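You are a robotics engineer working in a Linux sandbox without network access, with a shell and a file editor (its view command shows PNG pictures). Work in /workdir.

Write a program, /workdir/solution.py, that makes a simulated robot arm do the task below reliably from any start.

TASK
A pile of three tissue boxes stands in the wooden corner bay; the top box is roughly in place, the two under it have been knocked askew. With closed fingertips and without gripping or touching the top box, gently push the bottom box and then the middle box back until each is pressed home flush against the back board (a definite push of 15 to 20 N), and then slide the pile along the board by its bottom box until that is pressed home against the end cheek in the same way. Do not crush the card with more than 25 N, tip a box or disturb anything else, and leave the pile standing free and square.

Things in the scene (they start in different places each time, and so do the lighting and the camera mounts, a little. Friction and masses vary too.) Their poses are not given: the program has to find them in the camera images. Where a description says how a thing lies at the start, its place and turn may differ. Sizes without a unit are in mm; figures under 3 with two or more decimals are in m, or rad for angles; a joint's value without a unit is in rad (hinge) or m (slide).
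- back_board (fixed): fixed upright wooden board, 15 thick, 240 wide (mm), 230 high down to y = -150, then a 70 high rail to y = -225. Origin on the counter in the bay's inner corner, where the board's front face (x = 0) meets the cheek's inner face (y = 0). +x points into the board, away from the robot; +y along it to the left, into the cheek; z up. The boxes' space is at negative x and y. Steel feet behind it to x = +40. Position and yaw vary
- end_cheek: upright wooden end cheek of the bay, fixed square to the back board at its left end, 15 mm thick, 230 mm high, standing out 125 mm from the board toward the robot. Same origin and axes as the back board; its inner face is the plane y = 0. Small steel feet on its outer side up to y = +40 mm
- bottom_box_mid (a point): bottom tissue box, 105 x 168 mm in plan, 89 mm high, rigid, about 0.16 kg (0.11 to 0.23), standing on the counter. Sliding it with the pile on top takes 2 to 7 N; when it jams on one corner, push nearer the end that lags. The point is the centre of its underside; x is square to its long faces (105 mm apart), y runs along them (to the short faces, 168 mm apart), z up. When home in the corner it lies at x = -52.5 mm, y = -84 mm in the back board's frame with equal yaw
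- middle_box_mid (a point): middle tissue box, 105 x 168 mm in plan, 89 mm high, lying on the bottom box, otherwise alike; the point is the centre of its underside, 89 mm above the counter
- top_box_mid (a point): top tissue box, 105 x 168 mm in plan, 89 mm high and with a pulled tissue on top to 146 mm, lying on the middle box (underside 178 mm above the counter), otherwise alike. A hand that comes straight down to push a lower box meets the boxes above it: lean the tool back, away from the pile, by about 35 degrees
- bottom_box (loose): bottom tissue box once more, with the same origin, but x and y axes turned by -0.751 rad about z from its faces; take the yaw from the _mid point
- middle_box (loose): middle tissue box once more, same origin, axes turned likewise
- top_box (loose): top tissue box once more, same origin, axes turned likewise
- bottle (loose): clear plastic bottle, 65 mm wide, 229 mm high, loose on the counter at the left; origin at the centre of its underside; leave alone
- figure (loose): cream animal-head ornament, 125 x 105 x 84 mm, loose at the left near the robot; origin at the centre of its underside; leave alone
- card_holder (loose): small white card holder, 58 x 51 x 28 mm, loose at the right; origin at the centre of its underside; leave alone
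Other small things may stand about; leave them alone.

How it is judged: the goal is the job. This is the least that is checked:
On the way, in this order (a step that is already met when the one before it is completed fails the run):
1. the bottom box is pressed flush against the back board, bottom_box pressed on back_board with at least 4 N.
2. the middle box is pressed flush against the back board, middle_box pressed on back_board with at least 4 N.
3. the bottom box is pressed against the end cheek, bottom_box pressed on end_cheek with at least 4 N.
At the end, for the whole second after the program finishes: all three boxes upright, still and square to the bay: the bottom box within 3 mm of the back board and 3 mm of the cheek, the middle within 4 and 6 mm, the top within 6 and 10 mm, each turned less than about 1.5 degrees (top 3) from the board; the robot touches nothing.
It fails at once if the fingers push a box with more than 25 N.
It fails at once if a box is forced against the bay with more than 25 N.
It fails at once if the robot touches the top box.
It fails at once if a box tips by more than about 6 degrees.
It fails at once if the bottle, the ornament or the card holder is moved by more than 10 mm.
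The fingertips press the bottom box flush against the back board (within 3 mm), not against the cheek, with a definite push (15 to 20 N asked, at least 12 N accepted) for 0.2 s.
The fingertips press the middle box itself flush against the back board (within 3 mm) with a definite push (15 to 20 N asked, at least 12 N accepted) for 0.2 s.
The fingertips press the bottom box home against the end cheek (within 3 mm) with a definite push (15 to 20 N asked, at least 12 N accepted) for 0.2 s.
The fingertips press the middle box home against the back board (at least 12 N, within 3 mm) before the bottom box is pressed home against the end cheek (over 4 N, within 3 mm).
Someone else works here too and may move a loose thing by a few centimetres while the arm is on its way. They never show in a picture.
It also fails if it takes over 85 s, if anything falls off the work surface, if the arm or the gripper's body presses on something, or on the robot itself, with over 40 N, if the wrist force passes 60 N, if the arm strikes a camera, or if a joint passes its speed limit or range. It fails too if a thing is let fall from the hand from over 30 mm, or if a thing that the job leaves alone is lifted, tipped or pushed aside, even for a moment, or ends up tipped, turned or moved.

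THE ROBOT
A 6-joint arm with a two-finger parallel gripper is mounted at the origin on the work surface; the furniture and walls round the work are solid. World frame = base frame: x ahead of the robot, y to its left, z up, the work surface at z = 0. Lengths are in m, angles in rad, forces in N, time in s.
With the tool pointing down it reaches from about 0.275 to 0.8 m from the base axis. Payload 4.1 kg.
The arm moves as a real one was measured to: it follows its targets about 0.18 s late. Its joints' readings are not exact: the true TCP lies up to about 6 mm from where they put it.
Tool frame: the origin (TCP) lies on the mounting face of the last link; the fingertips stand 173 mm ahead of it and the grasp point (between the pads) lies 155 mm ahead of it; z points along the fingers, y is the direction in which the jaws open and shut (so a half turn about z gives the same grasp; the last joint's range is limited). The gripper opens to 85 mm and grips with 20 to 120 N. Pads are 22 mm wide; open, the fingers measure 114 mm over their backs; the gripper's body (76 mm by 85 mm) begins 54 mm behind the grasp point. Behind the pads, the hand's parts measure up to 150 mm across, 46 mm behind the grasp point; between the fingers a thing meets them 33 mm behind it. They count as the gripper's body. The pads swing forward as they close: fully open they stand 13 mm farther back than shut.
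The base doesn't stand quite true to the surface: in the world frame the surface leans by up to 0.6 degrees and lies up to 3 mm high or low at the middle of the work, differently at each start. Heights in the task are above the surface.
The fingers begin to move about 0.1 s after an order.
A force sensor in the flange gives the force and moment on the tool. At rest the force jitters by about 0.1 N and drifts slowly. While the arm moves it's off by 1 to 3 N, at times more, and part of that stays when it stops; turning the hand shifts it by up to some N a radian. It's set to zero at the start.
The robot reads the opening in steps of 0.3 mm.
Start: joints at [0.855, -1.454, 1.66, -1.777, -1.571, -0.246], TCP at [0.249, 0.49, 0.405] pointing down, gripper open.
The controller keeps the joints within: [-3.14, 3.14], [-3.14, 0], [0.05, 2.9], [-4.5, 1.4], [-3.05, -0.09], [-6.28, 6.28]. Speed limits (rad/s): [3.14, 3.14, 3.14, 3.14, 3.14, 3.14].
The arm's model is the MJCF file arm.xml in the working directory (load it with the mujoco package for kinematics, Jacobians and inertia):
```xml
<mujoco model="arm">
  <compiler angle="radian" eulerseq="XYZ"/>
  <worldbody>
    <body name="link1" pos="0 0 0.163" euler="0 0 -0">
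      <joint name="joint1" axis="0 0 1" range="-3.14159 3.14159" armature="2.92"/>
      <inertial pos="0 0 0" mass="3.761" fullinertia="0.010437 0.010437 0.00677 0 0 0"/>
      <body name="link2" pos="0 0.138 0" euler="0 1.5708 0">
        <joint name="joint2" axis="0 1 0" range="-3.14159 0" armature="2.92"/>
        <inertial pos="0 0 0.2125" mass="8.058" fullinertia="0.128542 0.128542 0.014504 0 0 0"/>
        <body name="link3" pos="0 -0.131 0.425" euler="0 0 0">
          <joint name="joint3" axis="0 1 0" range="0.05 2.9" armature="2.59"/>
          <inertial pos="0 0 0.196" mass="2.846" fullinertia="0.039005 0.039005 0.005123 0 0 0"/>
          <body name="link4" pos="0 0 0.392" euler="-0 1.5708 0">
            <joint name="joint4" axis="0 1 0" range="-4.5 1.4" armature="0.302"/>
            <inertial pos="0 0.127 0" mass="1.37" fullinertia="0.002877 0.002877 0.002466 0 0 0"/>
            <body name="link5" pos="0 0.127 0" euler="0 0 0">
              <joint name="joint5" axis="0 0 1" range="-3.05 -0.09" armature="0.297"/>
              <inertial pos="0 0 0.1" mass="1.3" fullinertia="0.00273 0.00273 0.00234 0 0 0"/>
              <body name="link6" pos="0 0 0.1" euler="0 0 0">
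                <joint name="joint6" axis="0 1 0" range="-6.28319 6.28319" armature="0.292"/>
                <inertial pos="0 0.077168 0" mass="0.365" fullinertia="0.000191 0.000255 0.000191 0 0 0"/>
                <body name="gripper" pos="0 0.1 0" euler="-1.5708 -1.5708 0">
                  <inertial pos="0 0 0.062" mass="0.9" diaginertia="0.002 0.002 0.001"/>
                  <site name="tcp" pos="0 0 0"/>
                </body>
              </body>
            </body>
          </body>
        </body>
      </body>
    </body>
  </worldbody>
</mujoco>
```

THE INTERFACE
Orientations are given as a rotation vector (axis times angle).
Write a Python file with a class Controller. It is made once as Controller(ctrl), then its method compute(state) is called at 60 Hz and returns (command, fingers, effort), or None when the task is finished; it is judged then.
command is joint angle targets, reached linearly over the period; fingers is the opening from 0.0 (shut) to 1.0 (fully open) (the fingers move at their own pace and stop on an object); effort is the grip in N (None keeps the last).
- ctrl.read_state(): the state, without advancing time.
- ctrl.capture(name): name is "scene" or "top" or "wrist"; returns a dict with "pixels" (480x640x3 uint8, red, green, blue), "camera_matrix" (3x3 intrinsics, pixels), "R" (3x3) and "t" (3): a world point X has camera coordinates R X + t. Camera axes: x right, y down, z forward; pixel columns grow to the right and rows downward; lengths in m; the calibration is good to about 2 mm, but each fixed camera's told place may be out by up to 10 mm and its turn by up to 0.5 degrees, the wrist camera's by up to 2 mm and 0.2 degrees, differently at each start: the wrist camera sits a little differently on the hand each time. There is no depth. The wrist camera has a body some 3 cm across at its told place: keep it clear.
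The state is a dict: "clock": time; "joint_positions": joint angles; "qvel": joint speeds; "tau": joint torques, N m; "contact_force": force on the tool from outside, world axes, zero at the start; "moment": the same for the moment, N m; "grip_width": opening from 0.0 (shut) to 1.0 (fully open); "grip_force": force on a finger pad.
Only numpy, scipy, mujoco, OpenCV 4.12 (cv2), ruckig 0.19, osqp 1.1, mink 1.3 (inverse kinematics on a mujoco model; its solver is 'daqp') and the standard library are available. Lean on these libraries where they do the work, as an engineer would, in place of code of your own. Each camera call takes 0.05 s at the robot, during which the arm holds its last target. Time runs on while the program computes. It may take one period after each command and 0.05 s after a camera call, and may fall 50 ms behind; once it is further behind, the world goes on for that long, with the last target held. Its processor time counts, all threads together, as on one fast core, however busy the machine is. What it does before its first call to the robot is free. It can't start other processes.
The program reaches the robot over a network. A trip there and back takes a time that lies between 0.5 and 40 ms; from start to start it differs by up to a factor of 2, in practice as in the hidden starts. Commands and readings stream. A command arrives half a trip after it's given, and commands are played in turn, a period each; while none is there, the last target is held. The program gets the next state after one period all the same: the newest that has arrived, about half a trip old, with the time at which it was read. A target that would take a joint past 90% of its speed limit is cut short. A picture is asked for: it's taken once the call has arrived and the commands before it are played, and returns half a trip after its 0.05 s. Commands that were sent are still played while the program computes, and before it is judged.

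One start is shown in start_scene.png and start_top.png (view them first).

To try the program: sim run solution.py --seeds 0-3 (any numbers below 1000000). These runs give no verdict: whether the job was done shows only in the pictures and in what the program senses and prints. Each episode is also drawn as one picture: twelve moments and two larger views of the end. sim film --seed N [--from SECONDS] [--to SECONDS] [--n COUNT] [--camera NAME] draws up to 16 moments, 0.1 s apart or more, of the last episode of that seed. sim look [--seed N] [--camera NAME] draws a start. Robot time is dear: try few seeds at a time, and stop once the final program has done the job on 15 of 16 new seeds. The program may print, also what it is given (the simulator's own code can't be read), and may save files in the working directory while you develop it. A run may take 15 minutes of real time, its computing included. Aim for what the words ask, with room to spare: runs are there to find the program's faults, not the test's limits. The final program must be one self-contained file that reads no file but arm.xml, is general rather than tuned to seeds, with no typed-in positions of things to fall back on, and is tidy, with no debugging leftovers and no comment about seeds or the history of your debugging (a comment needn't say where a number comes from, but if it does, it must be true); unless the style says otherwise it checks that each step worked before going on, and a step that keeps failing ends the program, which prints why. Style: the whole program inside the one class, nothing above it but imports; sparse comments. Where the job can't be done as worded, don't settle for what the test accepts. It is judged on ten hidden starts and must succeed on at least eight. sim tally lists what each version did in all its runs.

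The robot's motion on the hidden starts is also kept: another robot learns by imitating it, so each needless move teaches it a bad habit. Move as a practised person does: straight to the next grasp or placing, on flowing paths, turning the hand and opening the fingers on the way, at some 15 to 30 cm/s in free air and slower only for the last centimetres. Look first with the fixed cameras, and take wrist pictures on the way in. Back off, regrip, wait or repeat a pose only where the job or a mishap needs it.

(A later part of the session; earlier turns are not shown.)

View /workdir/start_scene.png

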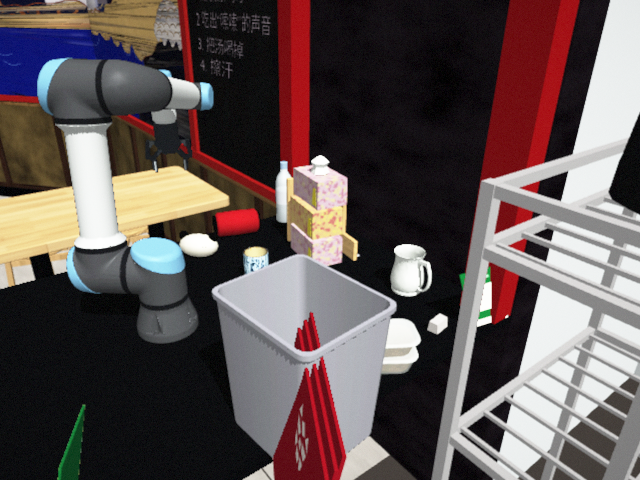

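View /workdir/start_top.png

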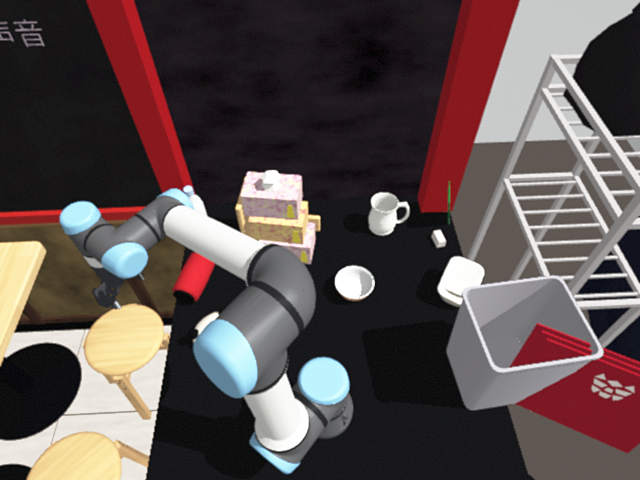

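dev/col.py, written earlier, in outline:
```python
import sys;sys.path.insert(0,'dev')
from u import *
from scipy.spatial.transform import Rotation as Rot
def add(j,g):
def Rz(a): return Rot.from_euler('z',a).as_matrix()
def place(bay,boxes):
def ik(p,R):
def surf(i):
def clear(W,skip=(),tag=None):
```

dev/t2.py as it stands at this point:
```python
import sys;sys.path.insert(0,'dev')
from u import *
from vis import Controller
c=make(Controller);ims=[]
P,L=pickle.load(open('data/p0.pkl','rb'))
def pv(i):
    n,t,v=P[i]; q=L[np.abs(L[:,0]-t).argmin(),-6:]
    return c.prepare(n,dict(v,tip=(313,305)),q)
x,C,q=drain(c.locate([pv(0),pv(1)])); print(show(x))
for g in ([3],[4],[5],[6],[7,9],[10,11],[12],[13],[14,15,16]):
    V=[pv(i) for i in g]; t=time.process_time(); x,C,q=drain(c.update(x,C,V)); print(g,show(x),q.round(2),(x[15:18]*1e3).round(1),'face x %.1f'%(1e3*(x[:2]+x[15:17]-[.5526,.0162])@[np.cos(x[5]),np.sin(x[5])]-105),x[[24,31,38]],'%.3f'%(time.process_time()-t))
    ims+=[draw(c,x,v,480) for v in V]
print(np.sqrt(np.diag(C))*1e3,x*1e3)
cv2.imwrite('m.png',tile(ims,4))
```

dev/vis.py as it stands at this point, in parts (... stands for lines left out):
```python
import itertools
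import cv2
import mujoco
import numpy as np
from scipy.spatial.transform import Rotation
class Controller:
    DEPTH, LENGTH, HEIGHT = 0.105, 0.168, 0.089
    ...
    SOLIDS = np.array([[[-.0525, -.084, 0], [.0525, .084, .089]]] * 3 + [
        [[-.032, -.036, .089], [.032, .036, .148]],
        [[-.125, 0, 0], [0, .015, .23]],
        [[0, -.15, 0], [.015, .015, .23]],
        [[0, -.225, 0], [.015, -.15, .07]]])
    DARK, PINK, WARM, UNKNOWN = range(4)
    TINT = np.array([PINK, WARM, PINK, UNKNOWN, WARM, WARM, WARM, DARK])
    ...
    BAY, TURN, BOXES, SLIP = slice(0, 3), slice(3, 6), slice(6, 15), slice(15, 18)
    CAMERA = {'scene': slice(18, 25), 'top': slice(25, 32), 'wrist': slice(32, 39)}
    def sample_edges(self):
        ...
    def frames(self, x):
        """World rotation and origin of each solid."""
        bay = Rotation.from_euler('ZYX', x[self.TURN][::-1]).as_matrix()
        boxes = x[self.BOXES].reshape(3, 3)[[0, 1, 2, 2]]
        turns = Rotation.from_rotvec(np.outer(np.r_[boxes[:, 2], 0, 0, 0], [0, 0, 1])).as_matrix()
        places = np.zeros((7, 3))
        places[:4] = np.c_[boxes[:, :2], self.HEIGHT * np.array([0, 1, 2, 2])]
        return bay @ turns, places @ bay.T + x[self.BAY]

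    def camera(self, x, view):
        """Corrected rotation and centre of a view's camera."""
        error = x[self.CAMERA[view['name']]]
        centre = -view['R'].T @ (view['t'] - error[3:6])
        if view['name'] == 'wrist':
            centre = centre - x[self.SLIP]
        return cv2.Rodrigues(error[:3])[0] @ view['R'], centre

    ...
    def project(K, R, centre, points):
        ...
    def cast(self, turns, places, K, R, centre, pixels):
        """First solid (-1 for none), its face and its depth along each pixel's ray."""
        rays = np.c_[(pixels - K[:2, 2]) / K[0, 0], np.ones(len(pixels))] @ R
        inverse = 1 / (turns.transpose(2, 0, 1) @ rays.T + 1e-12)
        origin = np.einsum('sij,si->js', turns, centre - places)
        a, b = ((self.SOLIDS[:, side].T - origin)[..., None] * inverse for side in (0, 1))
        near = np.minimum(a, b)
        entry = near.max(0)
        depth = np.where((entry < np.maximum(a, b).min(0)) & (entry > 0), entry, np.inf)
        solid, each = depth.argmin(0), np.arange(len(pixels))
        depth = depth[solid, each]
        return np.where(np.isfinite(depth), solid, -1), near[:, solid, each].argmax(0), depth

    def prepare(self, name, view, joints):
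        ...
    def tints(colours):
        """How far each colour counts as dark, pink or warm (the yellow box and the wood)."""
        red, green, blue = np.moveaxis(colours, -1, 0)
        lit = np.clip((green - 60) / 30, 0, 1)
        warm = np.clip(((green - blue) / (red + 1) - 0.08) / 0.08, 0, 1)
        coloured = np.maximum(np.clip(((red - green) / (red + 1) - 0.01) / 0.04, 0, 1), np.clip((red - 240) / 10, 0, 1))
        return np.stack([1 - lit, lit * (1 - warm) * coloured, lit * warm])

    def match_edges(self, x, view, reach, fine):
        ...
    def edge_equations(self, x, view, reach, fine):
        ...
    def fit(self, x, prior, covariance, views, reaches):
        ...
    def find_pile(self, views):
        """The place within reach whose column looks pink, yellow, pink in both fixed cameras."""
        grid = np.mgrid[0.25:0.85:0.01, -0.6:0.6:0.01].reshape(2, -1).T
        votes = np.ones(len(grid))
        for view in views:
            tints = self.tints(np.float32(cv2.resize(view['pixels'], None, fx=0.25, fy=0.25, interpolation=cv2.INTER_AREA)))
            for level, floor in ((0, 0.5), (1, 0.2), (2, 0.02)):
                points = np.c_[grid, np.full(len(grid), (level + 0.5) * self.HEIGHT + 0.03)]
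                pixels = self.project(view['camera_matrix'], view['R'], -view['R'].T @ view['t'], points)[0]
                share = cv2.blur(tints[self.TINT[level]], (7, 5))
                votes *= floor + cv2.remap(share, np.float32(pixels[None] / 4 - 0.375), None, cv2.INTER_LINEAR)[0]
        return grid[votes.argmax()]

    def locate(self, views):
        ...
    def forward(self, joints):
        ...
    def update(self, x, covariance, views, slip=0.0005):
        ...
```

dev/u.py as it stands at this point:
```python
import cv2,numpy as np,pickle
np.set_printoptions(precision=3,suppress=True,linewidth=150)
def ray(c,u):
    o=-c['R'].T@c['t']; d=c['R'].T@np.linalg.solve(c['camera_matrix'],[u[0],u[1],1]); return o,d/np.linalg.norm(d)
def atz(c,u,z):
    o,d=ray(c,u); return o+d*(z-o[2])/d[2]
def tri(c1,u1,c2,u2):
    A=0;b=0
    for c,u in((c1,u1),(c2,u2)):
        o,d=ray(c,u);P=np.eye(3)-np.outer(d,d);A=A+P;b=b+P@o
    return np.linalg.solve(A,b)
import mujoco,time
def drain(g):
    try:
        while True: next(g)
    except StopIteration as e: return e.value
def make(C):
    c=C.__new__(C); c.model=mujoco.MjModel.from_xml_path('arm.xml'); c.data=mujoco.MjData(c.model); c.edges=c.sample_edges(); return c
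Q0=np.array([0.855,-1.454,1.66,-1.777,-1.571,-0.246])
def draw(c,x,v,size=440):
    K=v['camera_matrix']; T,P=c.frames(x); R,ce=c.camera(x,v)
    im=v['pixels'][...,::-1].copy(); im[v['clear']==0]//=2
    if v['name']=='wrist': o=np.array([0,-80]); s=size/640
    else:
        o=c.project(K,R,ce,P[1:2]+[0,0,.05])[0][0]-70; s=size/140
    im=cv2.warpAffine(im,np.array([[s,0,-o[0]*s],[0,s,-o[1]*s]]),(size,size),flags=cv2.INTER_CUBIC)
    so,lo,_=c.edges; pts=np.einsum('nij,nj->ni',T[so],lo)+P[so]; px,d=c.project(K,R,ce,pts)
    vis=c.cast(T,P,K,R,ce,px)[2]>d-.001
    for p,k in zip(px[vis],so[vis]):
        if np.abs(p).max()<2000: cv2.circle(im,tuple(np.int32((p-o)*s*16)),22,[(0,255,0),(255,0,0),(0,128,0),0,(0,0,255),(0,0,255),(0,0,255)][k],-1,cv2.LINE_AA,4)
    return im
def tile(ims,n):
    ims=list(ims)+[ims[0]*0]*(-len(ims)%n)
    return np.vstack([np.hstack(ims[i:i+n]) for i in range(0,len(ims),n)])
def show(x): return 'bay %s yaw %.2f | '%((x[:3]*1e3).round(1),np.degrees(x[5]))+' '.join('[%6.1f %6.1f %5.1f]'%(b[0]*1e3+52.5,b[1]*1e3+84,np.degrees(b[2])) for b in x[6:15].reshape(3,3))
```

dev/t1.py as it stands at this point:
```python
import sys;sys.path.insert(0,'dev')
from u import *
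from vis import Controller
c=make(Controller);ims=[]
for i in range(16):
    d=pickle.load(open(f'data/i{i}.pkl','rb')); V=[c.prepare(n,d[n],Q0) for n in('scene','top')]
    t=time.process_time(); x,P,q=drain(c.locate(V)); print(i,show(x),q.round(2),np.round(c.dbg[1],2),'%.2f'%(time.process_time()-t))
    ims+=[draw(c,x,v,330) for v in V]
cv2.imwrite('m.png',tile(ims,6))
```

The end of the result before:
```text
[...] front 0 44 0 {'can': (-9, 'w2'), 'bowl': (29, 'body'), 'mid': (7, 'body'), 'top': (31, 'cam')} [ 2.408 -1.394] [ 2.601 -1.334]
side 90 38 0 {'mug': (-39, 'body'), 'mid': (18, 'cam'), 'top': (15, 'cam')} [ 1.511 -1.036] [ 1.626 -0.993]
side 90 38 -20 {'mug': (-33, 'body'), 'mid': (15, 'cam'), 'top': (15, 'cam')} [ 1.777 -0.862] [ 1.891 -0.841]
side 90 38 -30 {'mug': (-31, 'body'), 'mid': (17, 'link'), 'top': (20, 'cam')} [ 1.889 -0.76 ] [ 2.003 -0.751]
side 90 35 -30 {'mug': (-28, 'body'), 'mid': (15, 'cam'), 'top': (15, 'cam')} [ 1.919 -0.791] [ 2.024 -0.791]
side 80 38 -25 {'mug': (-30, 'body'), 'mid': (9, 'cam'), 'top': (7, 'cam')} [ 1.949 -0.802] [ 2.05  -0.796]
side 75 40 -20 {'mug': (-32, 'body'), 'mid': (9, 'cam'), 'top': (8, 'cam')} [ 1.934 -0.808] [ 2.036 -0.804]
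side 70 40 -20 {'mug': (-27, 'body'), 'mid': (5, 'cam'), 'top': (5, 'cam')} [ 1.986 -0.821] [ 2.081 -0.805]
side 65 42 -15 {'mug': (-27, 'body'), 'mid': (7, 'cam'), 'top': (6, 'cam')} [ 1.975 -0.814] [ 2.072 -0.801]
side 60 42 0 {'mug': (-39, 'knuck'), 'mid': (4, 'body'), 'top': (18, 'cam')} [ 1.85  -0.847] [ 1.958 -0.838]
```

```bash
cd /workdir; python - <<'E'
import sys;sys.path.insert(0,'dev')
from u import *
from vis import Controller
c=make(Controller)
P,L=pickle.load(open('data/p0.pkl','rb'))
R=np.array([c.forward([np.interp(t-.22,L[:,0],L[:,-6+j]) for j in range(6)])[1] for t in L[:,0]]);s=L[:,0]<6
A=(R-R[0])[s].reshape(-1,3);b=np.linalg.lstsq(A,L[s,7:10].ravel(),rcond=None)[0];r=L[s,7:10]-(A@b).reshape(-1,3);print(b,r.std(0));print(r[::15])
E
cat > solution.py <<'E'
import collections
import itertools

import cv2
import mujoco
import numpy as np
import ruckig
from scipy.spatial import cKDTree
from scipy.spatial.transform import Rotation


class Controller:
    """Squares the pile with three fingertip pushes, guided by an edge model of the bay and the boxes.

    A hand pose is (x, y, z of the fingertips' leading edge, heading, sideways roll, backward lean).
    """

    DT = 1 / 60
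    BOTTOM, MIDDLE, TOP = range(3)
    BOARD, CHEEK = range(2)
    BOX_NAMES, WALL_NAMES = ('bottom', 'middle', 'top'), ('back board', 'end cheek')
    HALF, HEIGHT = np.array([0.0525, 0.084]), 0.089
    # Low and high corners: the three boxes and the tissue in their own frames; cheek, board and rail in the bay's.
    SOLIDS = np.array([[[-.0525, -.084, 0], [.0525, .084, .089]]] * 3 + [
        [[-.032, -.036, .089], [.032, .036, .148]],
        [[-.125, 0, 0], [0, .015, .23]],
        [[0, -.15, 0], [.015, .015, .23]],
        [[0, -.225, 0], [.015, -.15, .07]]])
    DARK, PINK, WARM, UNKNOWN = range(4)
    TINT = np.array([PINK, WARM, PINK, UNKNOWN, WARM, WARM, WARM, DARK])
    GAP_ALLOWED = np.array([[.003, .003], [.004, .006], [.006, .010]])
    TURN_ALLOWED = np.radians([1.5, 1.5, 3])

    # The estimate: the bay's place and turn, each box's x, y and yaw in the bay, the error of the arm's
    # readings, and each camera's error in turn, place and outline width.
    BAY, TURN, BOXES, ARM = slice(0, 3), slice(3, 6), slice(6, 15), slice(15, 18)
    CAMERA = {'scene': slice(18, 25), 'top': slice(25, 32), 'wrist': slice(32, 39)}

    EDGE = np.array([0.011, 0, 0.173])
    STANDOFF, PUSH_SPEED, PRESS, STIFFNESS = 0.012, 0.03, 17.0, 23e3
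    LEVELS = np.arange(0.03, 0.34, 0.015)

    class Failure(Exception):
        pass

    def __init__(self, ctrl):
        self.ctrl = ctrl
        self.model = mujoco.MjModel.from_xml_path('arm.xml')
        self.data = mujoco.MjData(self.model)
        self.edges = self.sample_edges()
        self.state = ctrl.read_state()
        self.joints = np.array(self.state['joint_positions'])
        tip, self.start_turn = self.forward(self.joints)
        self.pose = np.r_[tip, np.arctan2(self.start_turn[1, 0], self.start_turn[0, 0]), 0, 0]
        self.tare, self.bias_normal, self.bias_sum = np.zeros(3), 0.5 * np.eye(3), np.zeros(3)
        self.touch_offset = None
        self.wall, self.plan, self.job = None, None, None
        self.script = self.run()

    def compute(self, state):
        self.state = state
        try:
            if self.job is not None and len(list(itertools.islice(self.job, 2))) < 2:
                self.job = None
            next(self.script)
        except StopIteration:
            return None
        return self.joints.copy(), 0.0, 20.0

    # ---- The task ----

    def run(self):
        try:
            self.survey()
            for box, wall in ((self.BOTTOM, self.BOARD), (self.MIDDLE, self.BOARD), (self.BOTTOM, self.CHEEK)):
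                yield from self.put_home(box, wall)
            for corrections_left in (2, 1, 0):
                yield from self.withdraw()
                self.look(('scene', 'top', 'wrist'))
                yield from self.await_job()
                faults = [(box, wall) for wall in (self.BOARD, self.CHEEK) for box in range(3)
                          if not self.is_home(box, wall)]
                pushable = [fault for fault in faults if fault[0] != self.TOP]
                if not pushable or not corrections_left:
                    break
                yield from self.put_home(*pushable[0])
            if faults:
                raise self.Failure('; '.join(self.describe(*fault) for fault in faults))
            print('Done: the pile stands square in the corner.')
        except self.Failure as failure:
            print('Stopped:', failure)
            yield from self.withdraw()

    def put_home(self, box, wall):
        for _ in range(3):
            if self.state['clock'] > 70:
                raise self.Failure('no time is left for another push')
            trouble = yield from self.approach(box, wall)
            trouble = trouble or (yield from self.push(box, wall))
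            if not trouble:
                return
            print('Not home:', trouble)
        raise self.Failure(f'three tries at the {self.BOX_NAMES[box]} box failed: {trouble}')

    def boxes(self):
        return self.x[self.BOXES].reshape(3, 3).copy()

    def is_home(self, box, wall):
        pose = self.boxes()[box]
        return -pose[wall] - self.HALF[wall] < self.GAP_ALLOWED[box, wall] and abs(pose[2]) < self.TURN_ALLOWED[box]

    def describe(self, box, wall):
        pose = self.boxes()[box]
        return (f'the {self.BOX_NAMES[box]} box is {-1e3 * (pose[wall] + self.HALF[wall]):.1f} mm from the '
                f'{self.WALL_NAMES[wall]}, turned {np.degrees(pose[2]):.1f} degrees')

    # ---- Planning a push (in the bay's frame) ----

    def after_push(self, box, wall):
        """Expected box poses once this box is home: those above ride along until the wall stops them."""
        boxes = self.boxes()
        pushed = boxes[box].copy()
        for pose in boxes[box:]:
            offset = pose[:2] - pushed[:2]
            pose[wall] = -self.HALF[wall] + offset[wall] + (1, -1)[wall] * pushed[2] * offset[1 - wall]
            ends = pose[wall] + np.array([1, -1]) * (pose[2] - pushed[2]) * self.HALF[1 - wall]
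            ends = np.minimum(ends, -self.HALF[wall])
            pose[wall], pose[2] = ends.mean(), (ends[0] - ends[1]) / (2 * self.HALF[1 - wall])
        return boxes

    def aim(self, box, wall):
        """Where along the face to push, from its middle, and the yaw likely left when a corner meets the board."""
        if wall == self.CHEEK:
            return -0.01, 0.0
        boxes = self.boxes()
        x, y, yaw = boxes[box]
        drag_centre = boxes[box:, 1].mean() - y
        free_travel = max(-x - self.HALF[0] - self.HALF[1] * abs(yaw), 0.002)
        steering = 1 / 0.0065
        supported = self.SOLIDS[6 if box == self.BOTTOM else 5, 0, 1] + 0.025 - y
        offset = np.clip(drag_centre + yaw / (steering * max(free_travel, 0.015)), max(-0.035, supported), 0.045)
        left = yaw - (offset - drag_centre) * steering * free_travel
        return offset, left if left * yaw > 0 else 0.0

    def plan_push(self, box, wall):
        """Choose the contact point and the hand's tilt that keep clear of the upper boxes and the clutter."""
        now, later = self.boxes(), self.after_push(box, wall)
        offset, yaw_left = self.aim(box, wall)
        normal = np.eye(3)[wall]
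        leans = np.radians(np.arange(22, 47, 4))
        options = np.array(list(itertools.product(
            (0.04, 0.03, 0.052), (0,) if wall == self.BOARD else (0, -0.015),
            np.radians((0, -15, 15) if wall == self.BOARD else (0, -10, -20, -30, -38)))))
        across = offset + options[:, 1]
        contact = np.zeros((len(options), 3))
        contact[:, wall], contact[:, 1 - wall] = -self.HALF[wall], across
        contact = contact @ self.about_z(now[box, 2]).T + np.r_[now[box, :2], 0]
        contact[:, 2] = box * self.HEIGHT + options[:, 0]
        home = contact.copy()
        home[:, wall] = -2 * self.HALF[wall]
        start = contact - self.STANDOFF * normal
        clutter = self.clutter()
        yield
        costs = []
        for tips, boxes, back in ((contact, now, self.STANDOFF), (home, later, 0)):
            poses = np.c_[np.repeat(np.c_[tips, np.full(len(tips), wall * np.pi / 2), options[:, 2]], len(leans), 0),
                          np.tile(leans, len(tips))]
            to_pile = self.pile_clearance(poses, boxes)
            yield
            poses[:, wall] -= back
            to_clutter = self.clutter_clearance(poses, clutter)
            yield
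            cost = 4e3 * np.maximum(0.008 - to_pile, 0) + 1e3 * np.maximum(0.025 - to_clutter, 0)
            costs.append(cost.reshape(len(tips), -1) + 4 * np.abs(leans - np.radians(38)))
            self.dbg = getattr(self, 'dbg', [])[-2:] + [to_pile.reshape(len(tips), -1), to_clutter.reshape(len(tips), -1)] #DBG
        cost = costs[0][:, :, None] + costs[1][:, None] + 12 * np.abs(leans[:, None] - leans)
        cost += (np.abs(options - [0.04, 0, 0]) @ [100, 200, 8])[:, None, None]
        if self.plan is not None:
            cost[self.plan['choice']] -= 3
        best, first, last = choice = np.unravel_index(cost.argmin(), cost.shape)
        tilt = [wall * np.pi / 2, options[best, 2]]
        self.plan = dict(choice=choice, start=np.r_[start[best], tilt, leans[first]],
                         home=np.r_[home[best], tilt, leans[last]], offset=across[best], yaw_left=yaw_left)
        self.note('plan', box, wall, 'off %.0f z %.0f roll %.0f lean %.0f %.0f yawleft %.1f' % (across[best] * 1e3, options[best, 0] * 1e3, *np.degrees([options[best, 2], leans[first], leans[last], yaw_left])), 'clear', np.round([1e3 * d[best, i] for d, i in zip(self.dbg, (first, first, last, last))])) #DBG

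    def hand_spheres(self, camera):
        """Centres in the tool frame and radii that outline the shut hand behind its pads, and the wrist camera."""
        outline = [(.0195, .03, .133), (.0195, 0, .133), (.0195, .04, .117), (.014, .066, .1), (.014, .066, .07)]
        outline += [(x, y, z) for z in (.101, .07, .035) for x, y in ((.038, 0), (.036, .022), (.02, .0425))]
        points = np.unique([[a * x, b * y, z] for x, y, z in outline for a in (1, -1) for b in (1, -1)], axis=0)
        return np.vstack([np.c_[points, np.zeros(len(points))], np.r_[camera, 0.024], [0, 0, 0, .042], [0, 0, -.05, .042]])

    def hand_points(self, poses):
        return poses[:, None, :3] + (self.hand[:, :3] - self.EDGE) @ self.tool_turn(poses).transpose(0, 2, 1)

    def pile_clearance(self, poses, boxes):
        x = np.zeros(len(self.x))
        x[self.BOXES] = boxes.ravel()
        points = self.hand_points(poses)
        return (np.minimum(self.solid_distance(x, points), points[..., 2]) - self.hand[:, 3]).min(1)

    def solid_distance(self, x, points):
        distances = []
        for turn, place, (low, high) in zip(*self.frames(x), self.SOLIDS):
            beyond = np.abs((points - place) @ turn - (low + high) / 2) - (high - low) / 2
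            a, b, c = np.moveaxis(beyond, -1, 0)
            outside = np.sqrt(np.maximum(a, 0) ** 2 + np.maximum(b, 0) ** 2 + np.maximum(c, 0) ** 2)
            distances.append(np.where(outside > 0, outside, np.maximum(a, np.maximum(b, c))))
        return np.min(distances, axis=0)

    def clutter_clearance(self, poses, clutter):
        """Least distance from the hand and the wrist joints to the things that stand about."""
        poses = self.to_world(poses)
        axis = self.tool_turn(poses)[:, :, 2]
        wrist = poses[:, :3] - 0.273 * axis
        bearing = np.arctan2(wrist[:, 1], wrist[:, 0]) - np.arcsin(np.minimum(0.134 / np.hypot(*wrist.T[:2]), 1))
        shoulder_axis = np.c_[-np.sin(bearing), np.cos(bearing), np.zeros(len(poses))]
        link = np.cross(shoulder_axis, axis)
        link /= np.linalg.norm(link, axis=1, keepdims=True)
        joints = [wrist + a * link - b * shoulder_axis for a, b in ((0, 0), (.12, 0), (.1, .07), (.1, .15))]
        points = np.concatenate([self.hand_points(poses), np.stack(joints, 1)], 1)
        distance = np.minimum(clutter.query(points, distance_upper_bound=0.08)[0], 0.08)
        return (distance - np.r_[self.hand[:, 3], [0.05] * 4]).min(1)

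    # ---- Moving ----

    @staticmethod
    def about_z(angle):
        return cv2.Rodrigues(np.array([0.0, 0.0, angle]))[0]

    @staticmethod
    def tool_turn(pose):
        return Rotation.from_euler('ZXY', pose[..., 3:] * [1, 1, -1]).as_matrix() * [1, -1, -1]

    def bay_turn(self, x):
        return Rotation.from_euler('ZYX', x[self.TURN][::-1]).as_matrix()

    def to_world(self, pose):
        place = pose[..., :3] @ self.bay_turn(self.x).T + self.x[self.BAY] + self.x[self.ARM]
        return np.concatenate([place, pose[..., 3:] + [self.x[5], 0, 0]], axis=-1)

    def forward(self, joints):
        self.data.qpos[:] = joints
        mujoco.mj_kinematics(self.model, self.data)
        turn = self.data.site_xmat[0].reshape(3, 3).copy()
        return self.data.site_xpos[0] + turn @ self.EDGE, turn

    def command(self, pose):
        wanted, jacobian, joints = self.tool_turn(pose), np.zeros((6, 6)), self.joints
        for _ in range(2):
            tip, turn = self.forward(joints)
            mujoco.mj_comPos(self.model, self.data)
            mujoco.mj_jac(self.model, self.data, jacobian[:3], jacobian[3:], tip, self.model.site_bodyid[0])
            error = np.r_[pose[:3] - tip, Rotation.from_matrix(wanted @ turn.T).as_rotvec()]
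            joints = joints + np.linalg.solve(jacobian.T @ jacobian + 1e-6 * np.eye(6), jacobian.T @ error)
        joints = np.clip(joints, self.joints - 2 * self.DT, self.joints + 2 * self.DT)
        self.joints, self.pose = np.clip(joints, *(self.model.jnt_range + [0.01, -0.01]).T), pose

    def feel(self, free=False):
        """Force on the hand, less the sensor's bias, which turns with the hand and is learned in free air."""
        turned = self.forward(self.state['joint_positions'])[1] - self.start_turn
        reading = self.state['contact_force']
        force = reading - turned @ np.linalg.solve(self.bias_normal, self.bias_sum) - self.tare
        if free:
            self.bias_normal += turned.T @ turned
            self.bias_sum += turned.T @ reading
            self.tare += 0.12 * force
        self.force = force #DBG
        return force

    @staticmethod
    def bezier(points, share):
        share = np.asarray(share)[..., None, None]
        while points.shape[-2] > 1:
            points = points[..., :-1, :] * (1 - share) + points[..., 1:, :] * share
        return points[..., 0, :]

    def glide(self, route, goal, end_speed=0.0, looks=(), on_look=None):
        """Follow the curve with control points route(pose) to goal(), which the looks on the way keep correcting."""
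        origin, target = self.pose, goal()
        eased = target.copy()
        shares = np.linspace(0, 1, 200)
        steps = np.linalg.norm(np.diff(self.bezier(route(target), shares), axis=0), axis=1)
        lengths = np.r_[0, np.cumsum(steps)]
        turning = np.linalg.norm(target[3:] - origin[3:])
        limits, timing = ruckig.InputParameter(1), ruckig.Trajectory(1)
        limits.target_position, limits.target_velocity = [lengths[-1]], [end_speed]
        limits.max_velocity = [np.clip(0.7 * lengths[-1] / (turning + 0.01), 0.06, 0.28)]
        limits.max_acceleration, limits.max_jerk = [0.4], [1.5]
        ruckig.Ruckig(1).calculate(limits, timing)
        looks, ticks = [d for d in looks if d < lengths[-1]], int(np.ceil(timing.duration / self.DT))
        for tick in itertools.count(1):
            travelled = timing.at_time(min(tick / ticks, 1) * timing.duration)[0][0]
            eased = eased + 0.15 * (goal() - eased)
            target = target + 0.15 * (eased - target)
            turned = min(travelled / lengths[-1] / 0.9, 1)
            turned *= turned * (3 - 2 * turned)
            self.command(np.r_[self.bezier(route(target), np.interp(travelled, lengths, shares)),
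                               origin[3:] + turned * (target[3:] - origin[3:])])
            yield
            if tick > 40 and np.linalg.norm(self.feel(free=True)) > 10:
                return 'the hand bumped into something'
            if looks and lengths[-1] - travelled < looks[0] and self.job is None:
                looks.pop(0)
                on_look()
            if tick >= ticks and self.job is None and np.abs(goal() - target)[:3].max() < 0.003:
                return None

    def approach(self, box, wall):
        self.plan = None
        self.job = self.plan_push(box, wall)
        yield from self.await_job()
        origin, previous, self.wall = self.pose[:3], self.wall, wall
        backing = origin - 0.06 * self.tool_turn(self.pose)[:, 2]
        corner = self.to_world(np.array([-0.2, -0.27, 0.2, 0, 0, 0]))[:3]
        normal, up = self.bay_turn(self.x).T[[wall, 2]]

        def route(target):
            end = target[:3]
            if previous is None:
                via = [0.55 * origin + 0.45 * end + 0.16 * up, end - 0.07 * normal + 0.25 * up, end - 0.035 * normal + 0.08 * up]
            elif previous != wall:
                via = [backing, corner, end - 0.045 * normal + 0.15 * up]
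            else:
                via = [backing]
            return np.array([origin, *via, end - 0.018 * normal, end])

        looks = (0.36, 0.2, 0.07) if previous is None else (0.12, 0.04) if previous != wall else (0.02,)
        return (yield from self.glide(route, lambda: self.to_world(self.plan['start']), self.PUSH_SPEED, looks,
                                      lambda: self.look(('wrist',), then=self.plan_push(box, wall))))

    def push(self, box, wall):
        """Slide the box up to the wall, press it home under force control, and check that it got there."""
        plan, origin = self.plan, self.pose
        home = self.to_world(plan['home'])
        axes = self.bay_turn(self.x).T[[wall, 1 - wall, 2]]
        distance = axes[0] @ (home - origin)[:3] + (self.touch_offset or 0)
        margin = 0.004 if self.touch_offset is None else 0.003
        # While a box pivots on a corner its face swings toward the lagging end; following that prevents a jam.
        swing = np.sign(plan['yaw_left'])
        pivot = abs(plan['yaw_left']) * (self.HALF[1] + swing * plan['offset'])
        travel, drift, arrived = np.zeros(3), 0.0, np.zeros(3)
        sent, recent = collections.deque([travel] * 8, 8), collections.deque(maxlen=18)
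        peak = 0 #DBG
        for tick in itertools.count(): 
            force = axes @ self.feel()
            pressing, left = -force[0], distance - travel[0]
            # The arm lags and the contact is stiff: count the force of the travel that is still on its way.
            arrived = arrived + (sent[0] - arrived) * self.DT / 0.1
            wanted = np.r_[self.PRESS - pressing, force[1:] - np.clip(force[1:], -2, 2)]
            speed = (wanted / self.STIFFNESS - (travel - arrived)) / [0.05, 0.1, 0.1]
            if pressing < self.PRESS:
                speed[0] = max(speed[0], 0)
            if left > margin and pressing < 10:
                speed[0] = max(speed[0], min(self.PUSH_SPEED, 0.002 + 1.6 * (left - margin)))
            travel = travel + speed * self.DT
            sent.append(travel)
            if wall == self.CHEEK:
                drift += 0.008 * speed[0] * self.DT
            elif margin / 2 < left < pivot:
                drift += 0.6 * swing * speed[0] * self.DT
            tilted = np.clip((travel[0] - 0.006) / max(0.7 * distance - 0.006, 0.005), 0, 1)
            self.command(np.r_[origin[:3] + (travel + [0, drift, 0]) @ axes, origin[3:] + tilted * (home - origin)[3:]])
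            yield
            recent.append((pressing, *travel))
            peak = max(peak, np.linalg.norm(force)) #DBG
            self.trace.append(np.r_[self.state['clock'], box, wall, left, travel, drift, force]) #DBG
            held = np.array(recent)
            if tick > 18 and np.abs(held[:, 0] - self.PRESS).max() < 1.5 and np.ptp(held[:, 1:], axis=0).max() < 2e-4:
                break
            if left < -0.012 or tick * self.DT > 15:
                self.look(('scene', 'wrist'))
                yield from self.await_job()
                return f'the {self.BOX_NAMES[box]} box never came to a firm stop'
        self.note('pressed', box, wall, 'time %.1f over %.1f dist %.1f peak %.1f' % (tick / 60, -left * 1e3, distance * 1e3, peak), force.round(1), (travel * 1e3).round(1)) #DBG
        self.x[self.BOXES] = self.after_push(box, wall).ravel()
        self.look(('scene', 'wrist'))
        yield from self.await_job()
        if left > margin + 0.002 or not self.is_home(box, wall):
            return self.describe(box, wall)
        self.touch_offset = (self.touch_offset or 0) - left
        self.trust_contact(box, wall)
        return None

    def withdraw(self):
        if self.wall is None:
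            return
        yield from self.await_job()
        origin = self.pose
        away = origin - np.r_[0.08 * self.tool_turn(origin)[:, 2] - [0, 0, 0.02], 0, 0, 0]
        yield from self.glide(lambda target: np.array([origin[:3], target[:3]]), lambda: away)
        for _ in range(12):
            yield

    def await_job(self):
        while self.job is not None:
            yield

    # ---- Seeing ----

    def survey(self):
        """Find the bay, the boxes and the clutter with the fixed cameras."""
        wrist = self.ctrl.capture('wrist')
        tip, turn = self.forward(self.state['joint_positions'])
        centre = -wrist['R'].T @ wrist['t']
        self.hand = self.hand_spheres((centre - tip) @ turn + self.EDGE)
        self.tip_pixel = self.project(wrist['camera_matrix'], wrist['R'], centre, tip[None])[0][0]
        views = [self.capture(name) for name in ('scene', 'top')]
        for _ in self.locate(views):
            pass
        if self.agreement[[self.TOP, 3]].min() < 0.3:
            raise self.Failure('the fixed cameras do not show the pile in its bay')
        self.ground = np.float32(np.mgrid[-0.6:0.1:0.01, -0.75:0.15:0.01].reshape(2, -1).T + self.x[:2])
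        self.heights = np.full(len(self.ground), len(self.LEVELS))
        for view in views:
            self.carve(view)

    def look(self, names, then=()):
        """Take pictures now; they are worked through between the following commands."""
        self.job = itertools.chain(self.track([self.capture(name) for name in names]), then)

    def capture(self, name):
        """A picture, with the mask of the pixels that the robot doesn't hide."""
        view = self.ctrl.capture(name)
        K, clear = view['camera_matrix'], np.ones(view['pixels'].shape[:2], np.uint8)
        if name == 'wrist':
            side = np.array([[55, -10], [55, 55], [125, 55], [400, 175], [400, 400]])
            cv2.fillPoly(clear, [np.int32(self.tip_pixel + np.vstack([side, side[::-1] * [-1, 1]]))], 0)
        else:
            tip, turn = self.forward(self.state['joint_positions'])
            chain = np.vstack([self.data.xpos[1:7], self.data.site_xpos[0], tip - 0.08 * turn[:, 2], tip])
            chain = np.insert(chain, 2, chain[2] + 0.131 * self.data.xmat[2].reshape(3, 3)[:, 1], axis=0)
            pixels, depth = self.project(K, view['R'], -view['R'].T @ view['t'], chain)
            for i, radius in enumerate((.08, .075, .075, .06, .06, .06, .055, .065, .03)):
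                width = int(2 * radius * K[0, 0] / depth[i:i + 2].min())
                cv2.line(clear, tuple(np.int32(pixels[i])), tuple(np.int32(pixels[i + 1])), 0, width)
        return dict(view, name=name, clear=clear)

    def carve(self, view):
        """Lower the height map of the clutter to where this picture shows the dark counter or wall."""
        lit = np.uint8(cv2.inRange(view['pixels'], (0, 0, 0), (85, 80, 80)) == 0)
        size = 15 if view['name'] == 'wrist' else 5
        free = view['clear'] * (1 - cv2.morphologyEx(lit, cv2.MORPH_CLOSE, np.ones((size, size))))
        cells = np.flatnonzero(self.heights)
        R, centre = self.camera(self.x, view)
        M = np.float32(view['camera_matrix'] @ R)
        u, v, w = (M[:, :2] @ self.ground[cells].T)[:, None] + np.float32(np.outer(M[:, 2], self.LEVELS) - (M @ centre)[:, None])[..., None]
        seen = cv2.remap(free, u / np.maximum(w, 1e-3), v / np.maximum(w, 1e-3), cv2.INTER_NEAREST) * (w > 0.02)
        self.heights[cells] = np.minimum(self.heights[cells], np.where(seen.any(0), seen.argmax(0), len(self.LEVELS)))
        near = self.solid_distance(self.x, np.c_[self.ground[cells], np.full(len(cells), 0.03)]) < 0.03
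        self.heights[cells[near]] = 0

    def clutter(self):
        level, cell = np.nonzero(np.arange(len(self.LEVELS))[:, None] < self.heights)
        points = np.c_[self.ground[cell], self.LEVELS[level]] + self.x[self.ARM]
        near = np.linalg.norm(points - self.x[self.BAY], axis=1) < 0.75
        return cKDTree(points[near], balanced_tree=False, compact_nodes=False)

    def find_pile(self, views):
        """The place within reach whose column looks pink, yellow, pink in both fixed cameras."""
        grid = np.mgrid[0.25:0.85:0.01, -0.6:0.6:0.01].reshape(2, -1).T
        votes = np.ones(len(grid))
        for view in views:
            tints = self.tints(np.float32(cv2.resize(view['pixels'], None, fx=0.25, fy=0.25, interpolation=cv2.INTER_AREA)))
            for box, floor in enumerate((0.5, 0.2, 0.02)):
                points = np.c_[grid, np.full(len(grid), (box + 0.5) * self.HEIGHT + 0.03)]
                pixels = self.project(view['camera_matrix'], view['R'], -view['R'].T @ view['t'], points)[0]
                share = cv2.blur(tints[self.TINT[box]], (7, 5))
                votes *= floor + cv2.remap(share, np.float32(pixels[None] / 4 - 0.375), None, cv2.INTER_LINEAR)[0]
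        return grid[votes.argmax()]

    def locate(self, views):
        """Search from several bay yaws, first with the pile as one askew block, then box by box."""
        centre = self.find_pile(views)
        spread = np.r_[.05, .05, .002, .005, .005, .3, .03, .04, .15, .03, .03, .15, .006, .008, .04, [.003] * 3,
                       ([.005] * 3 + [.006] * 3 + [.3]) * 2, [.004] * 3, [.0012] * 3, .3]
        block = spread.copy()
        block[self.BOXES] /= 10
        trials = []
        for yaw in (-0.3, 0, 0.3):
            prior = np.zeros(len(spread))
            prior[self.BOXES] = [-.085, -.135, 0, -.08, -.1, 0, -.055, -.089, 0]
            prior[:2], prior[5] = centre + self.about_z(yaw)[:2, :2] @ [.06, .095], yaw
            x = (yield from self.fit(prior, prior, np.diag(block ** 2), views, (.04, .03, .025)))[0]
            trials.append((*(yield from self.fit(x, prior, np.diag(spread ** 2), views, (.025, .02, .015, .01))), prior))
        x, _, _, prior = max(trials, key=lambda trial: trial[2].sum())
        yield from self.refine(x, prior, np.diag(spread ** 2), views, [(.01, .008, .006, .005, .004, .004)])

    def track(self, views):
        """Update the estimate, allowing for boxes that have moved since the last look."""
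        change = np.zeros(len(self.x))
        change[self.BOXES], change[self.ARM] = [.02, .02, .1] * 3, 0.0015
        yield from self.refine(self.x, self.x, self.covariance + np.diag(change ** 2), views,
                               [(.008, .006, .004, .003), (.03, .02, .012, .006, .004, .003)])
        for view in views:
            self.carve(view)
            yield

    def refine(self, x, prior, covariance, views, schedules):
        """Keep the best of the fits; a box that still matches poorly is sought from other poses."""
        best = None
        for reaches in schedules:
            result = yield from self.fit(x, prior, covariance, views, reaches)
            if best is None or result[2].sum() > best[2].sum() + 0.05:
                best = result
        for box in (self.BOTTOM, self.MIDDLE):
            for shift in ((0, 0, -.15), (0, 0, .15), (-.025, -.025, 0), (.025, .025, 0), (-.025, .025, 0), (.025, -.025, 0)):
                if best[2][box] > 0.42:
                    break
                x = best[0].copy()
                x[self.BOXES][3 * box:3 * box + 3] = prior[self.BOXES][3 * box:3 * box + 3] + shift
                result = yield from self.fit(x, prior, covariance, views, (.025, .018, .012, .006, .004, schedules[0][-1]))
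                if result[2].sum() > best[2].sum() + 0.1:
                    best = result
        self.x, self.covariance, self.agreement = best
        self.note_look(views) #DBG

    def trust_contact(self, box, wall):
        """A box that was pressed home shows where the wall is and which way it runs."""
        index = self.BOXES.start + 3 * box + np.array([wall, 2])
        gain = self.covariance[:, index] @ np.linalg.inv(self.covariance[np.ix_(index, index)] + np.diag([3e-4, 2e-3]) ** 2)
        self.x = self.x + gain @ ([-self.HALF[wall], 0] - self.x[index])
        self.covariance = self.covariance - gain @ self.covariance[index]

    def fit(self, x, prior, covariance, views, reaches):
        """Iterated Kalman update on the edges; also returns how well each box and the bay match the pictures."""
        certainty = np.linalg.inv(covariance)
        for reach in reaches:
            H, g, samples = certainty.copy(), certainty @ (prior - x), []
            for view in views:
                J, residual, agreement = self.edge_equations(x, view, reach)
                H += J.T @ J
                g += J.T @ residual
                samples.append(agreement)
                yield
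            x = x + np.linalg.solve(H, g)
        solid, agreement = np.vstack(samples).T
        part = np.minimum(solid, 3).astype(int)
        return x, np.linalg.inv(H), (np.bincount(part, agreement, 4) + 2) / (np.bincount(part, minlength=4) + 4)

    def edge_equations(self, x, view, reach):
        """Weighted Jacobian and residuals of one view, and each sample's solid and agreement."""
        K, error = view['camera_matrix'], self.CAMERA[view['name']]
        turns, places = self.frames(x)
        R, centre = self.camera(x, view)
        fine = reach < 0.007
        edges = self.visible_edges(view, turns, places, R, centre, fine)
        solid, points, normal = edges['solid'], edges['point'], edges['normal']
        J = np.zeros((len(solid), len(x)))
        if not len(solid):
            return J, np.zeros(0), np.zeros((0, 2))
        found, trust = self.find_edges(view, edges, reach, fine)
        seen = (points - centre) @ R.T
        scale = K[0, 0] / seen[:, 2]
        outline = edges['outside'] == self.DARK
        rounding = 0.001 * (solid > 3)
        residual = found + scale * rounding - outline * x[error][6]
        in_camera = scale[:, None] * np.c_[normal, -(normal * seen[:, :2]).sum(1) / seen[:, 2]]
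        in_world = in_camera @ R
        heading = self.about_z(x[5])
        J[:, self.BAY] = in_world
        J[:, self.TURN] = np.cross(points - x[self.BAY], in_world) @ heading
        moves = np.c_[(in_world @ heading)[:, :2], np.cross(points - places[solid], in_world)[:, 2]]
        J[:, self.BOXES] = ((solid[:, None] == np.arange(3))[..., None] * moves[:, None]).reshape(-1, 9)
        J[:, error] = np.c_[np.cross(seen, in_camera), -in_camera, outline]
        if view['name'] == 'wrist':
            J[:, self.ARM] = in_world
        spread = np.hypot(0.5, scale * reach / (5 if fine else 2))
        agreement = trust / (1 + (residual / spread) ** 2)
        weight = np.sqrt(agreement) / (2 * spread)
        view['dbg'] = (points, normal, residual / scale, agreement, solid, outline) #DBG
        return J * weight[:, None], residual * weight, np.c_[solid, agreement]

    def visible_edges(self, view, turns, places, R, centre, fine):
        """The model's edge samples that should show as a change of tint or, if fine, as a box's lit upper rim."""
        K = view['camera_matrix']
        solid, local, along = self.edges
        point = np.einsum('nij,nj->ni', turns[solid], local) + places[solid]
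        pixel, depth = self.project(K, R, centre, point)
        per_mm = self.project(K, R, centre, point + 0.001 * np.einsum('nij,nj->ni', turns[solid], along))[0] - pixel
        keep = (np.abs(pixel - [320, 240]) < [312, 232]).all(1) & (depth > 0.04)
        keep[keep] = view['clear'][tuple(np.int32(pixel[keep]).T[::-1])] > 0
        keep[keep] = self.cast(turns, places, K, R, centre, pixel[keep])[2] > depth[keep] - 0.001
        solid, point, pixel, depth, per_mm = (a[keep] for a in (solid, point, pixel, depth, per_mm))
        normal = per_mm[:, ::-1] * [1, -1] / np.linalg.norm(per_mm, axis=1, keepdims=True)
        probes = np.vstack([pixel + side * normal for side in (-2, -0.2, 0.2, 2)])
        hit, face = (a.reshape(4, -1) for a in self.cast(turns, places, K, R, centre, probes)[:2])
        flip = hit[0] != solid
        hit, face = np.where(flip, hit[::-1], hit), np.where(flip, face[::-1], face)
        normal[flip] *= -1
        inside, outside = self.TINT[solid], self.TINT[hit[3]]
        lid = (face[0] == 2) * 1 - (face[3] == 2)
        rim = fine & (solid < 3) & (hit == solid).all(0) & (lid != 0)
        border = (hit[:2] == solid).all(0) & (hit[2] != solid) & (inside != outside) & (outside != self.UNKNOWN)
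        edges = dict(solid=solid, point=point, pixel=pixel, scale=K[0, 0] / depth, per_mm=per_mm, normal=normal,
                     inside=inside, outside=outside, lid=lid)
        return {key: value[rim | border] for key, value in edges.items()}

    def find_edges(self, view, edges, reach, fine):
        """How many pixels outward of each sample the picture's edge lies, and how far to trust that."""
        inside, outside, each = edges['inside'], edges['outside'], np.arange(len(edges['solid']))
        step = np.maximum(0.5, edges['scale'] * reach / 12)
        half = int(np.clip(np.ceil(2 * edges['scale'].mean() * reach), 3, 12))
        offsets = np.arange(-half - 5, half + 6)
        line = edges['pixel'][:, None] + (step[:, None] * offsets)[..., None] * edges['normal'][:, None]
        strips = np.float32([line + mm * edges['per_mm'][:, None] for mm in (-5, -2.5, 0, 2.5, 5)])
        colours = cv2.remap(view['pixels'], strips.reshape(-1, len(offsets), 2), None, cv2.INTER_LINEAR,
                            borderMode=cv2.BORDER_REPLICATE).reshape(5, len(each), -1, 3).mean(0, dtype=np.float32)
        tints = self.tints(colours)
        own = tints[inside, each] - tints[outside, each] * np.float32(np.where(outside == self.DARK, 0.5, 1))[:, None]
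        score = cv2.filter2D(own, -1, np.float32([[1] * 5 + [0] + [-1] * 5]) / 7.5)
        if fine:
            fall = cv2.filter2D(colours, -1, np.float32([[1, 2, 0, -2, -1]]) / 3)
            sharp = np.where((outside == self.DARK)[:, None], np.maximum(fall[..., 0], 0) / 40,
                             np.abs(fall[..., 1] - fall[..., 2]) / 15)
            rim = np.maximum(fall[..., 1] * edges['lid'][:, None], 0) / 40
            score = np.where((inside == outside)[:, None], rim, sharp * np.clip(2 * score, 0, 1))
        clear = cv2.erode(cv2.remap(view['clear'], strips[2], None, cv2.INTER_NEAREST), np.ones((1, 7)))
        score, offsets = (score * clear)[:, 4:-4], offsets[4:-4]
        best = 1 + (score * (1 - 0.4 * (offsets / half) ** 2))[:, 1:-1].argmax(1)
        left, peak, right = (score[each, best + i] for i in (-1, 0, 1))
        between = np.clip(0.5 * (right - left) / np.maximum(2 * peak - left - right, 1e-6), -1, 1)
        return (offsets[best] + between) * step, np.clip((peak - 0.25) / 0.4, 0, 1)

    @staticmethod
    def tints(colours):
        """How far each colour counts as dark, pink or warm (the yellow box and the wood)."""
        red, green, blue = np.moveaxis(colours, -1, 0)
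        lit = np.clip((green - 60) / 30, 0, 1)
        warm = np.clip(((green - blue) / (red + 1) - 0.08) / 0.08, 0, 1)
        not_grey = np.clip(np.maximum(((red - green) / (red + 1) - 0.01) / 0.04, (red - 240) / 10), 0, 1)
        return np.stack([1 - lit, lit * (1 - warm) * not_grey, lit * warm])

    def sample_edges(self):
        """Points along the solids' edges: solid, place and direction."""
        rows = []
        for solid in np.flatnonzero(self.TINT[:-1] != self.UNKNOWN):
            low, high = self.SOLIDS[solid]
            for axis, sides in itertools.product(range(3), itertools.product((0, 1), repeat=2)):
                along, start = np.eye(3)[axis], np.where(np.insert(sides, axis, 0), high, low)
                shares = np.linspace(0, 1, int((high - low)[axis] / 0.011) + 2)[1:-1]
                rows += [np.r_[solid, start + along * (high - low) * share, along] for share in shares]
        rows = np.array(rows)
        return rows[:, 0].astype(int), rows[:, 1:4], rows[:, 4:]

    def frames(self, x):
        """World rotation and origin of each solid."""
        bay, boxes = self.bay_turn(x), x[self.BOXES].reshape(3, 3)[[0, 1, 2, 2]]
        turns = Rotation.from_rotvec(np.outer(np.r_[boxes[:, 2], 0, 0, 0], [0, 0, 1])).as_matrix()
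        places = np.vstack([np.c_[boxes[:, :2], self.HEIGHT * np.array([0, 1, 2, 2])], np.zeros((3, 3))])
        return bay @ turns, places @ bay.T + x[self.BAY]

    def camera(self, x, view):
        """Corrected rotation and centre of a view's camera."""
        error = x[self.CAMERA[view['name']]]
        centre = -view['R'].T @ (view['t'] - error[3:6])
        if view['name'] == 'wrist':
            centre = centre - x[self.ARM]
        return cv2.Rodrigues(error[:3])[0] @ view['R'], centre

    @staticmethod
    def project(K, R, centre, points):
        seen = (points - centre) @ R.T
        depth = np.maximum(seen[:, 2], 1e-3)
        return seen[:, :2] / depth[:, None] * K[0, 0] + K[:2, 2], depth

    def cast(self, turns, places, K, R, centre, pixels):
        """First solid (-1 for none), the axis of its face and its depth along each pixel's ray."""
        rays = np.c_[(pixels - K[:2, 2]) / K[0, 0], np.ones(len(pixels))] @ R
        inverse = 1 / (turns.transpose(2, 0, 1) @ rays.T + 1e-12)
        origin = np.einsum('sij,si->js', turns, centre - places)
        a, b = ((self.SOLIDS[:, side].T - origin)[..., None] * inverse for side in (0, 1))
        near = np.minimum(a, b)
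        entry = near.max(0)
        depth = np.where((entry < np.maximum(a, b).min(0)) & (entry > 0), entry, np.inf)
        solid, each = depth.argmin(0), np.arange(len(pixels))
        depth = depth[solid, each]
        return np.where(np.isfinite(depth), solid, -1), near[:, solid, each].argmax(0), depth
E
mv solution.py dev/src.py
cat > dev/build.py <<'E'
s=open('dev/src.py').read()
open('solution.py','w').write(''.join(l.rstrip()+'\n' for l in s.splitlines() if '#DBG' not in l))
open('dev/dbg.py','w').write(s+'''
import pickle,os,time
Base=Controller
class Controller(Base):
    def __init__(s,ctrl):
        s.trace=[];s.log=[];s.looks=[];s.cpu=[];s.force=np.zeros(3);Base.__init__(s,ctrl)
    def note(s,*a): print('%5.2f'%s.state['clock'],*a)
    def note_look(s,views):
        x=s.x;s.looks.append((s.state['clock'],x.copy(),[{k:v for k,v in w.items() if k!='dbg'} for w in views]))
        s.note('+'.join(v['name'][0] for v in views).ljust(5),'bay %.1f %.1f %.1f %.2f |'%(*((x[:3]+x[15:18])*1e3),np.degrees(x[5])),' '.join('[%5.1f %5.1f %5.1f]'%(b[0]*1e3+52.5,b[1]*1e3+84,np.degrees(b[2])) for b in x[6:15].reshape(3,3)),s.agreement.round(2))
    def compute(s,st):
        t=time.process_time();r=Base.compute(s,st);s.cpu.append(time.process_time()-t)
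        s.log.append(np.r_[st['clock'],s.pose,s.forward(st['joint_positions'])[0],s.force,st['joint_positions'],st['contact_force']])
        if r is None:
            f='data/t_%s.pkl'%os.urandom(4).hex();pickle.dump(dict(trace=np.array(s.trace),log=np.array(s.log),looks=s.looks,ground=s.ground,heights=s.heights,cpu=s.cpu),open(f,'wb'));print('FILE',f,'cpu',np.sort(s.cpu)[-4:].round(3),(np.array(s.cpu)>.0167).sum())
        return r
''')
E
python dev/build.py
cat > dev/t4.py <<'E'
# offline: survey, plan and free-air paths on stored start pictures, checked against the measured clutter
import sys;sys.path.insert(0,'dev')
from u import *
from dbg import Controller
import col
W0=pickle.load(open('data/i0.pkl','rb'))['wrist']
class Ctrl:
    def __init__(s,d): s.d=dict(d,wrist=W0)
    def read_state(s): return dict(clock=0,joint_positions=Q0,contact_force=np.zeros(3))
    def capture(s,n): return s.d[n]
hm=[]
for i in eval(sys.argv[1]):
    c=Controller(Ctrl(pickle.load(open(f'data/i{i}.pkl','rb'))));t=time.process_time();c.survey();print('seed',i,time.process_time()-t)
    hm.append(cv2.resize(cv2.applyColorMap(np.uint8(c.heights.reshape(70,90)[::-1,::-1]*12),cv2.COLORMAP_TURBO),None,fx=5,fy=5,interpolation=0))
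    c.look=lambda *a,**k:None
    for b,w in((0,0),(1,0),(0,1)):
        col.place([*c.x[:2],c.x[5]],c.boxes());W={};Q=[];T=[];cpu=[]
        g=c.approach(b,w)
        while True:
            t=time.process_time()
            if c.job is not None:
                try: next(c.job)
                except StopIteration: c.job=None
            try: next(g)
            except StopIteration: break
            cpu.append(time.process_time()-t)
            Q.append(c.joints);T.append(c.pose[:3])
            if len(Q)%6==0 and len(Q)>20: col.d.qpos[:]=c.joints;col.clear(W)
        print('   T %.1f vmax %.2f qd %.2f q3 %.2f cpu %.3f'%(len(Q)/60,np.linalg.norm(np.diff(T,axis=0),axis=1).max()*60,np.abs(np.diff(Q,axis=0)).max()*60,np.max(Q,0)[2],max(cpu)),{k:v for k,v in W.items() if v[0]<30 and k!='table'})
        for _ in range(30): c.command(c.to_world(c.plan['home']))
        c.x[c.BOXES]=c.after_push(b,w).ravel()
cv2.imwrite('m.png',tile(hm,4))
E
python dev/t4.py "range(16)"
```

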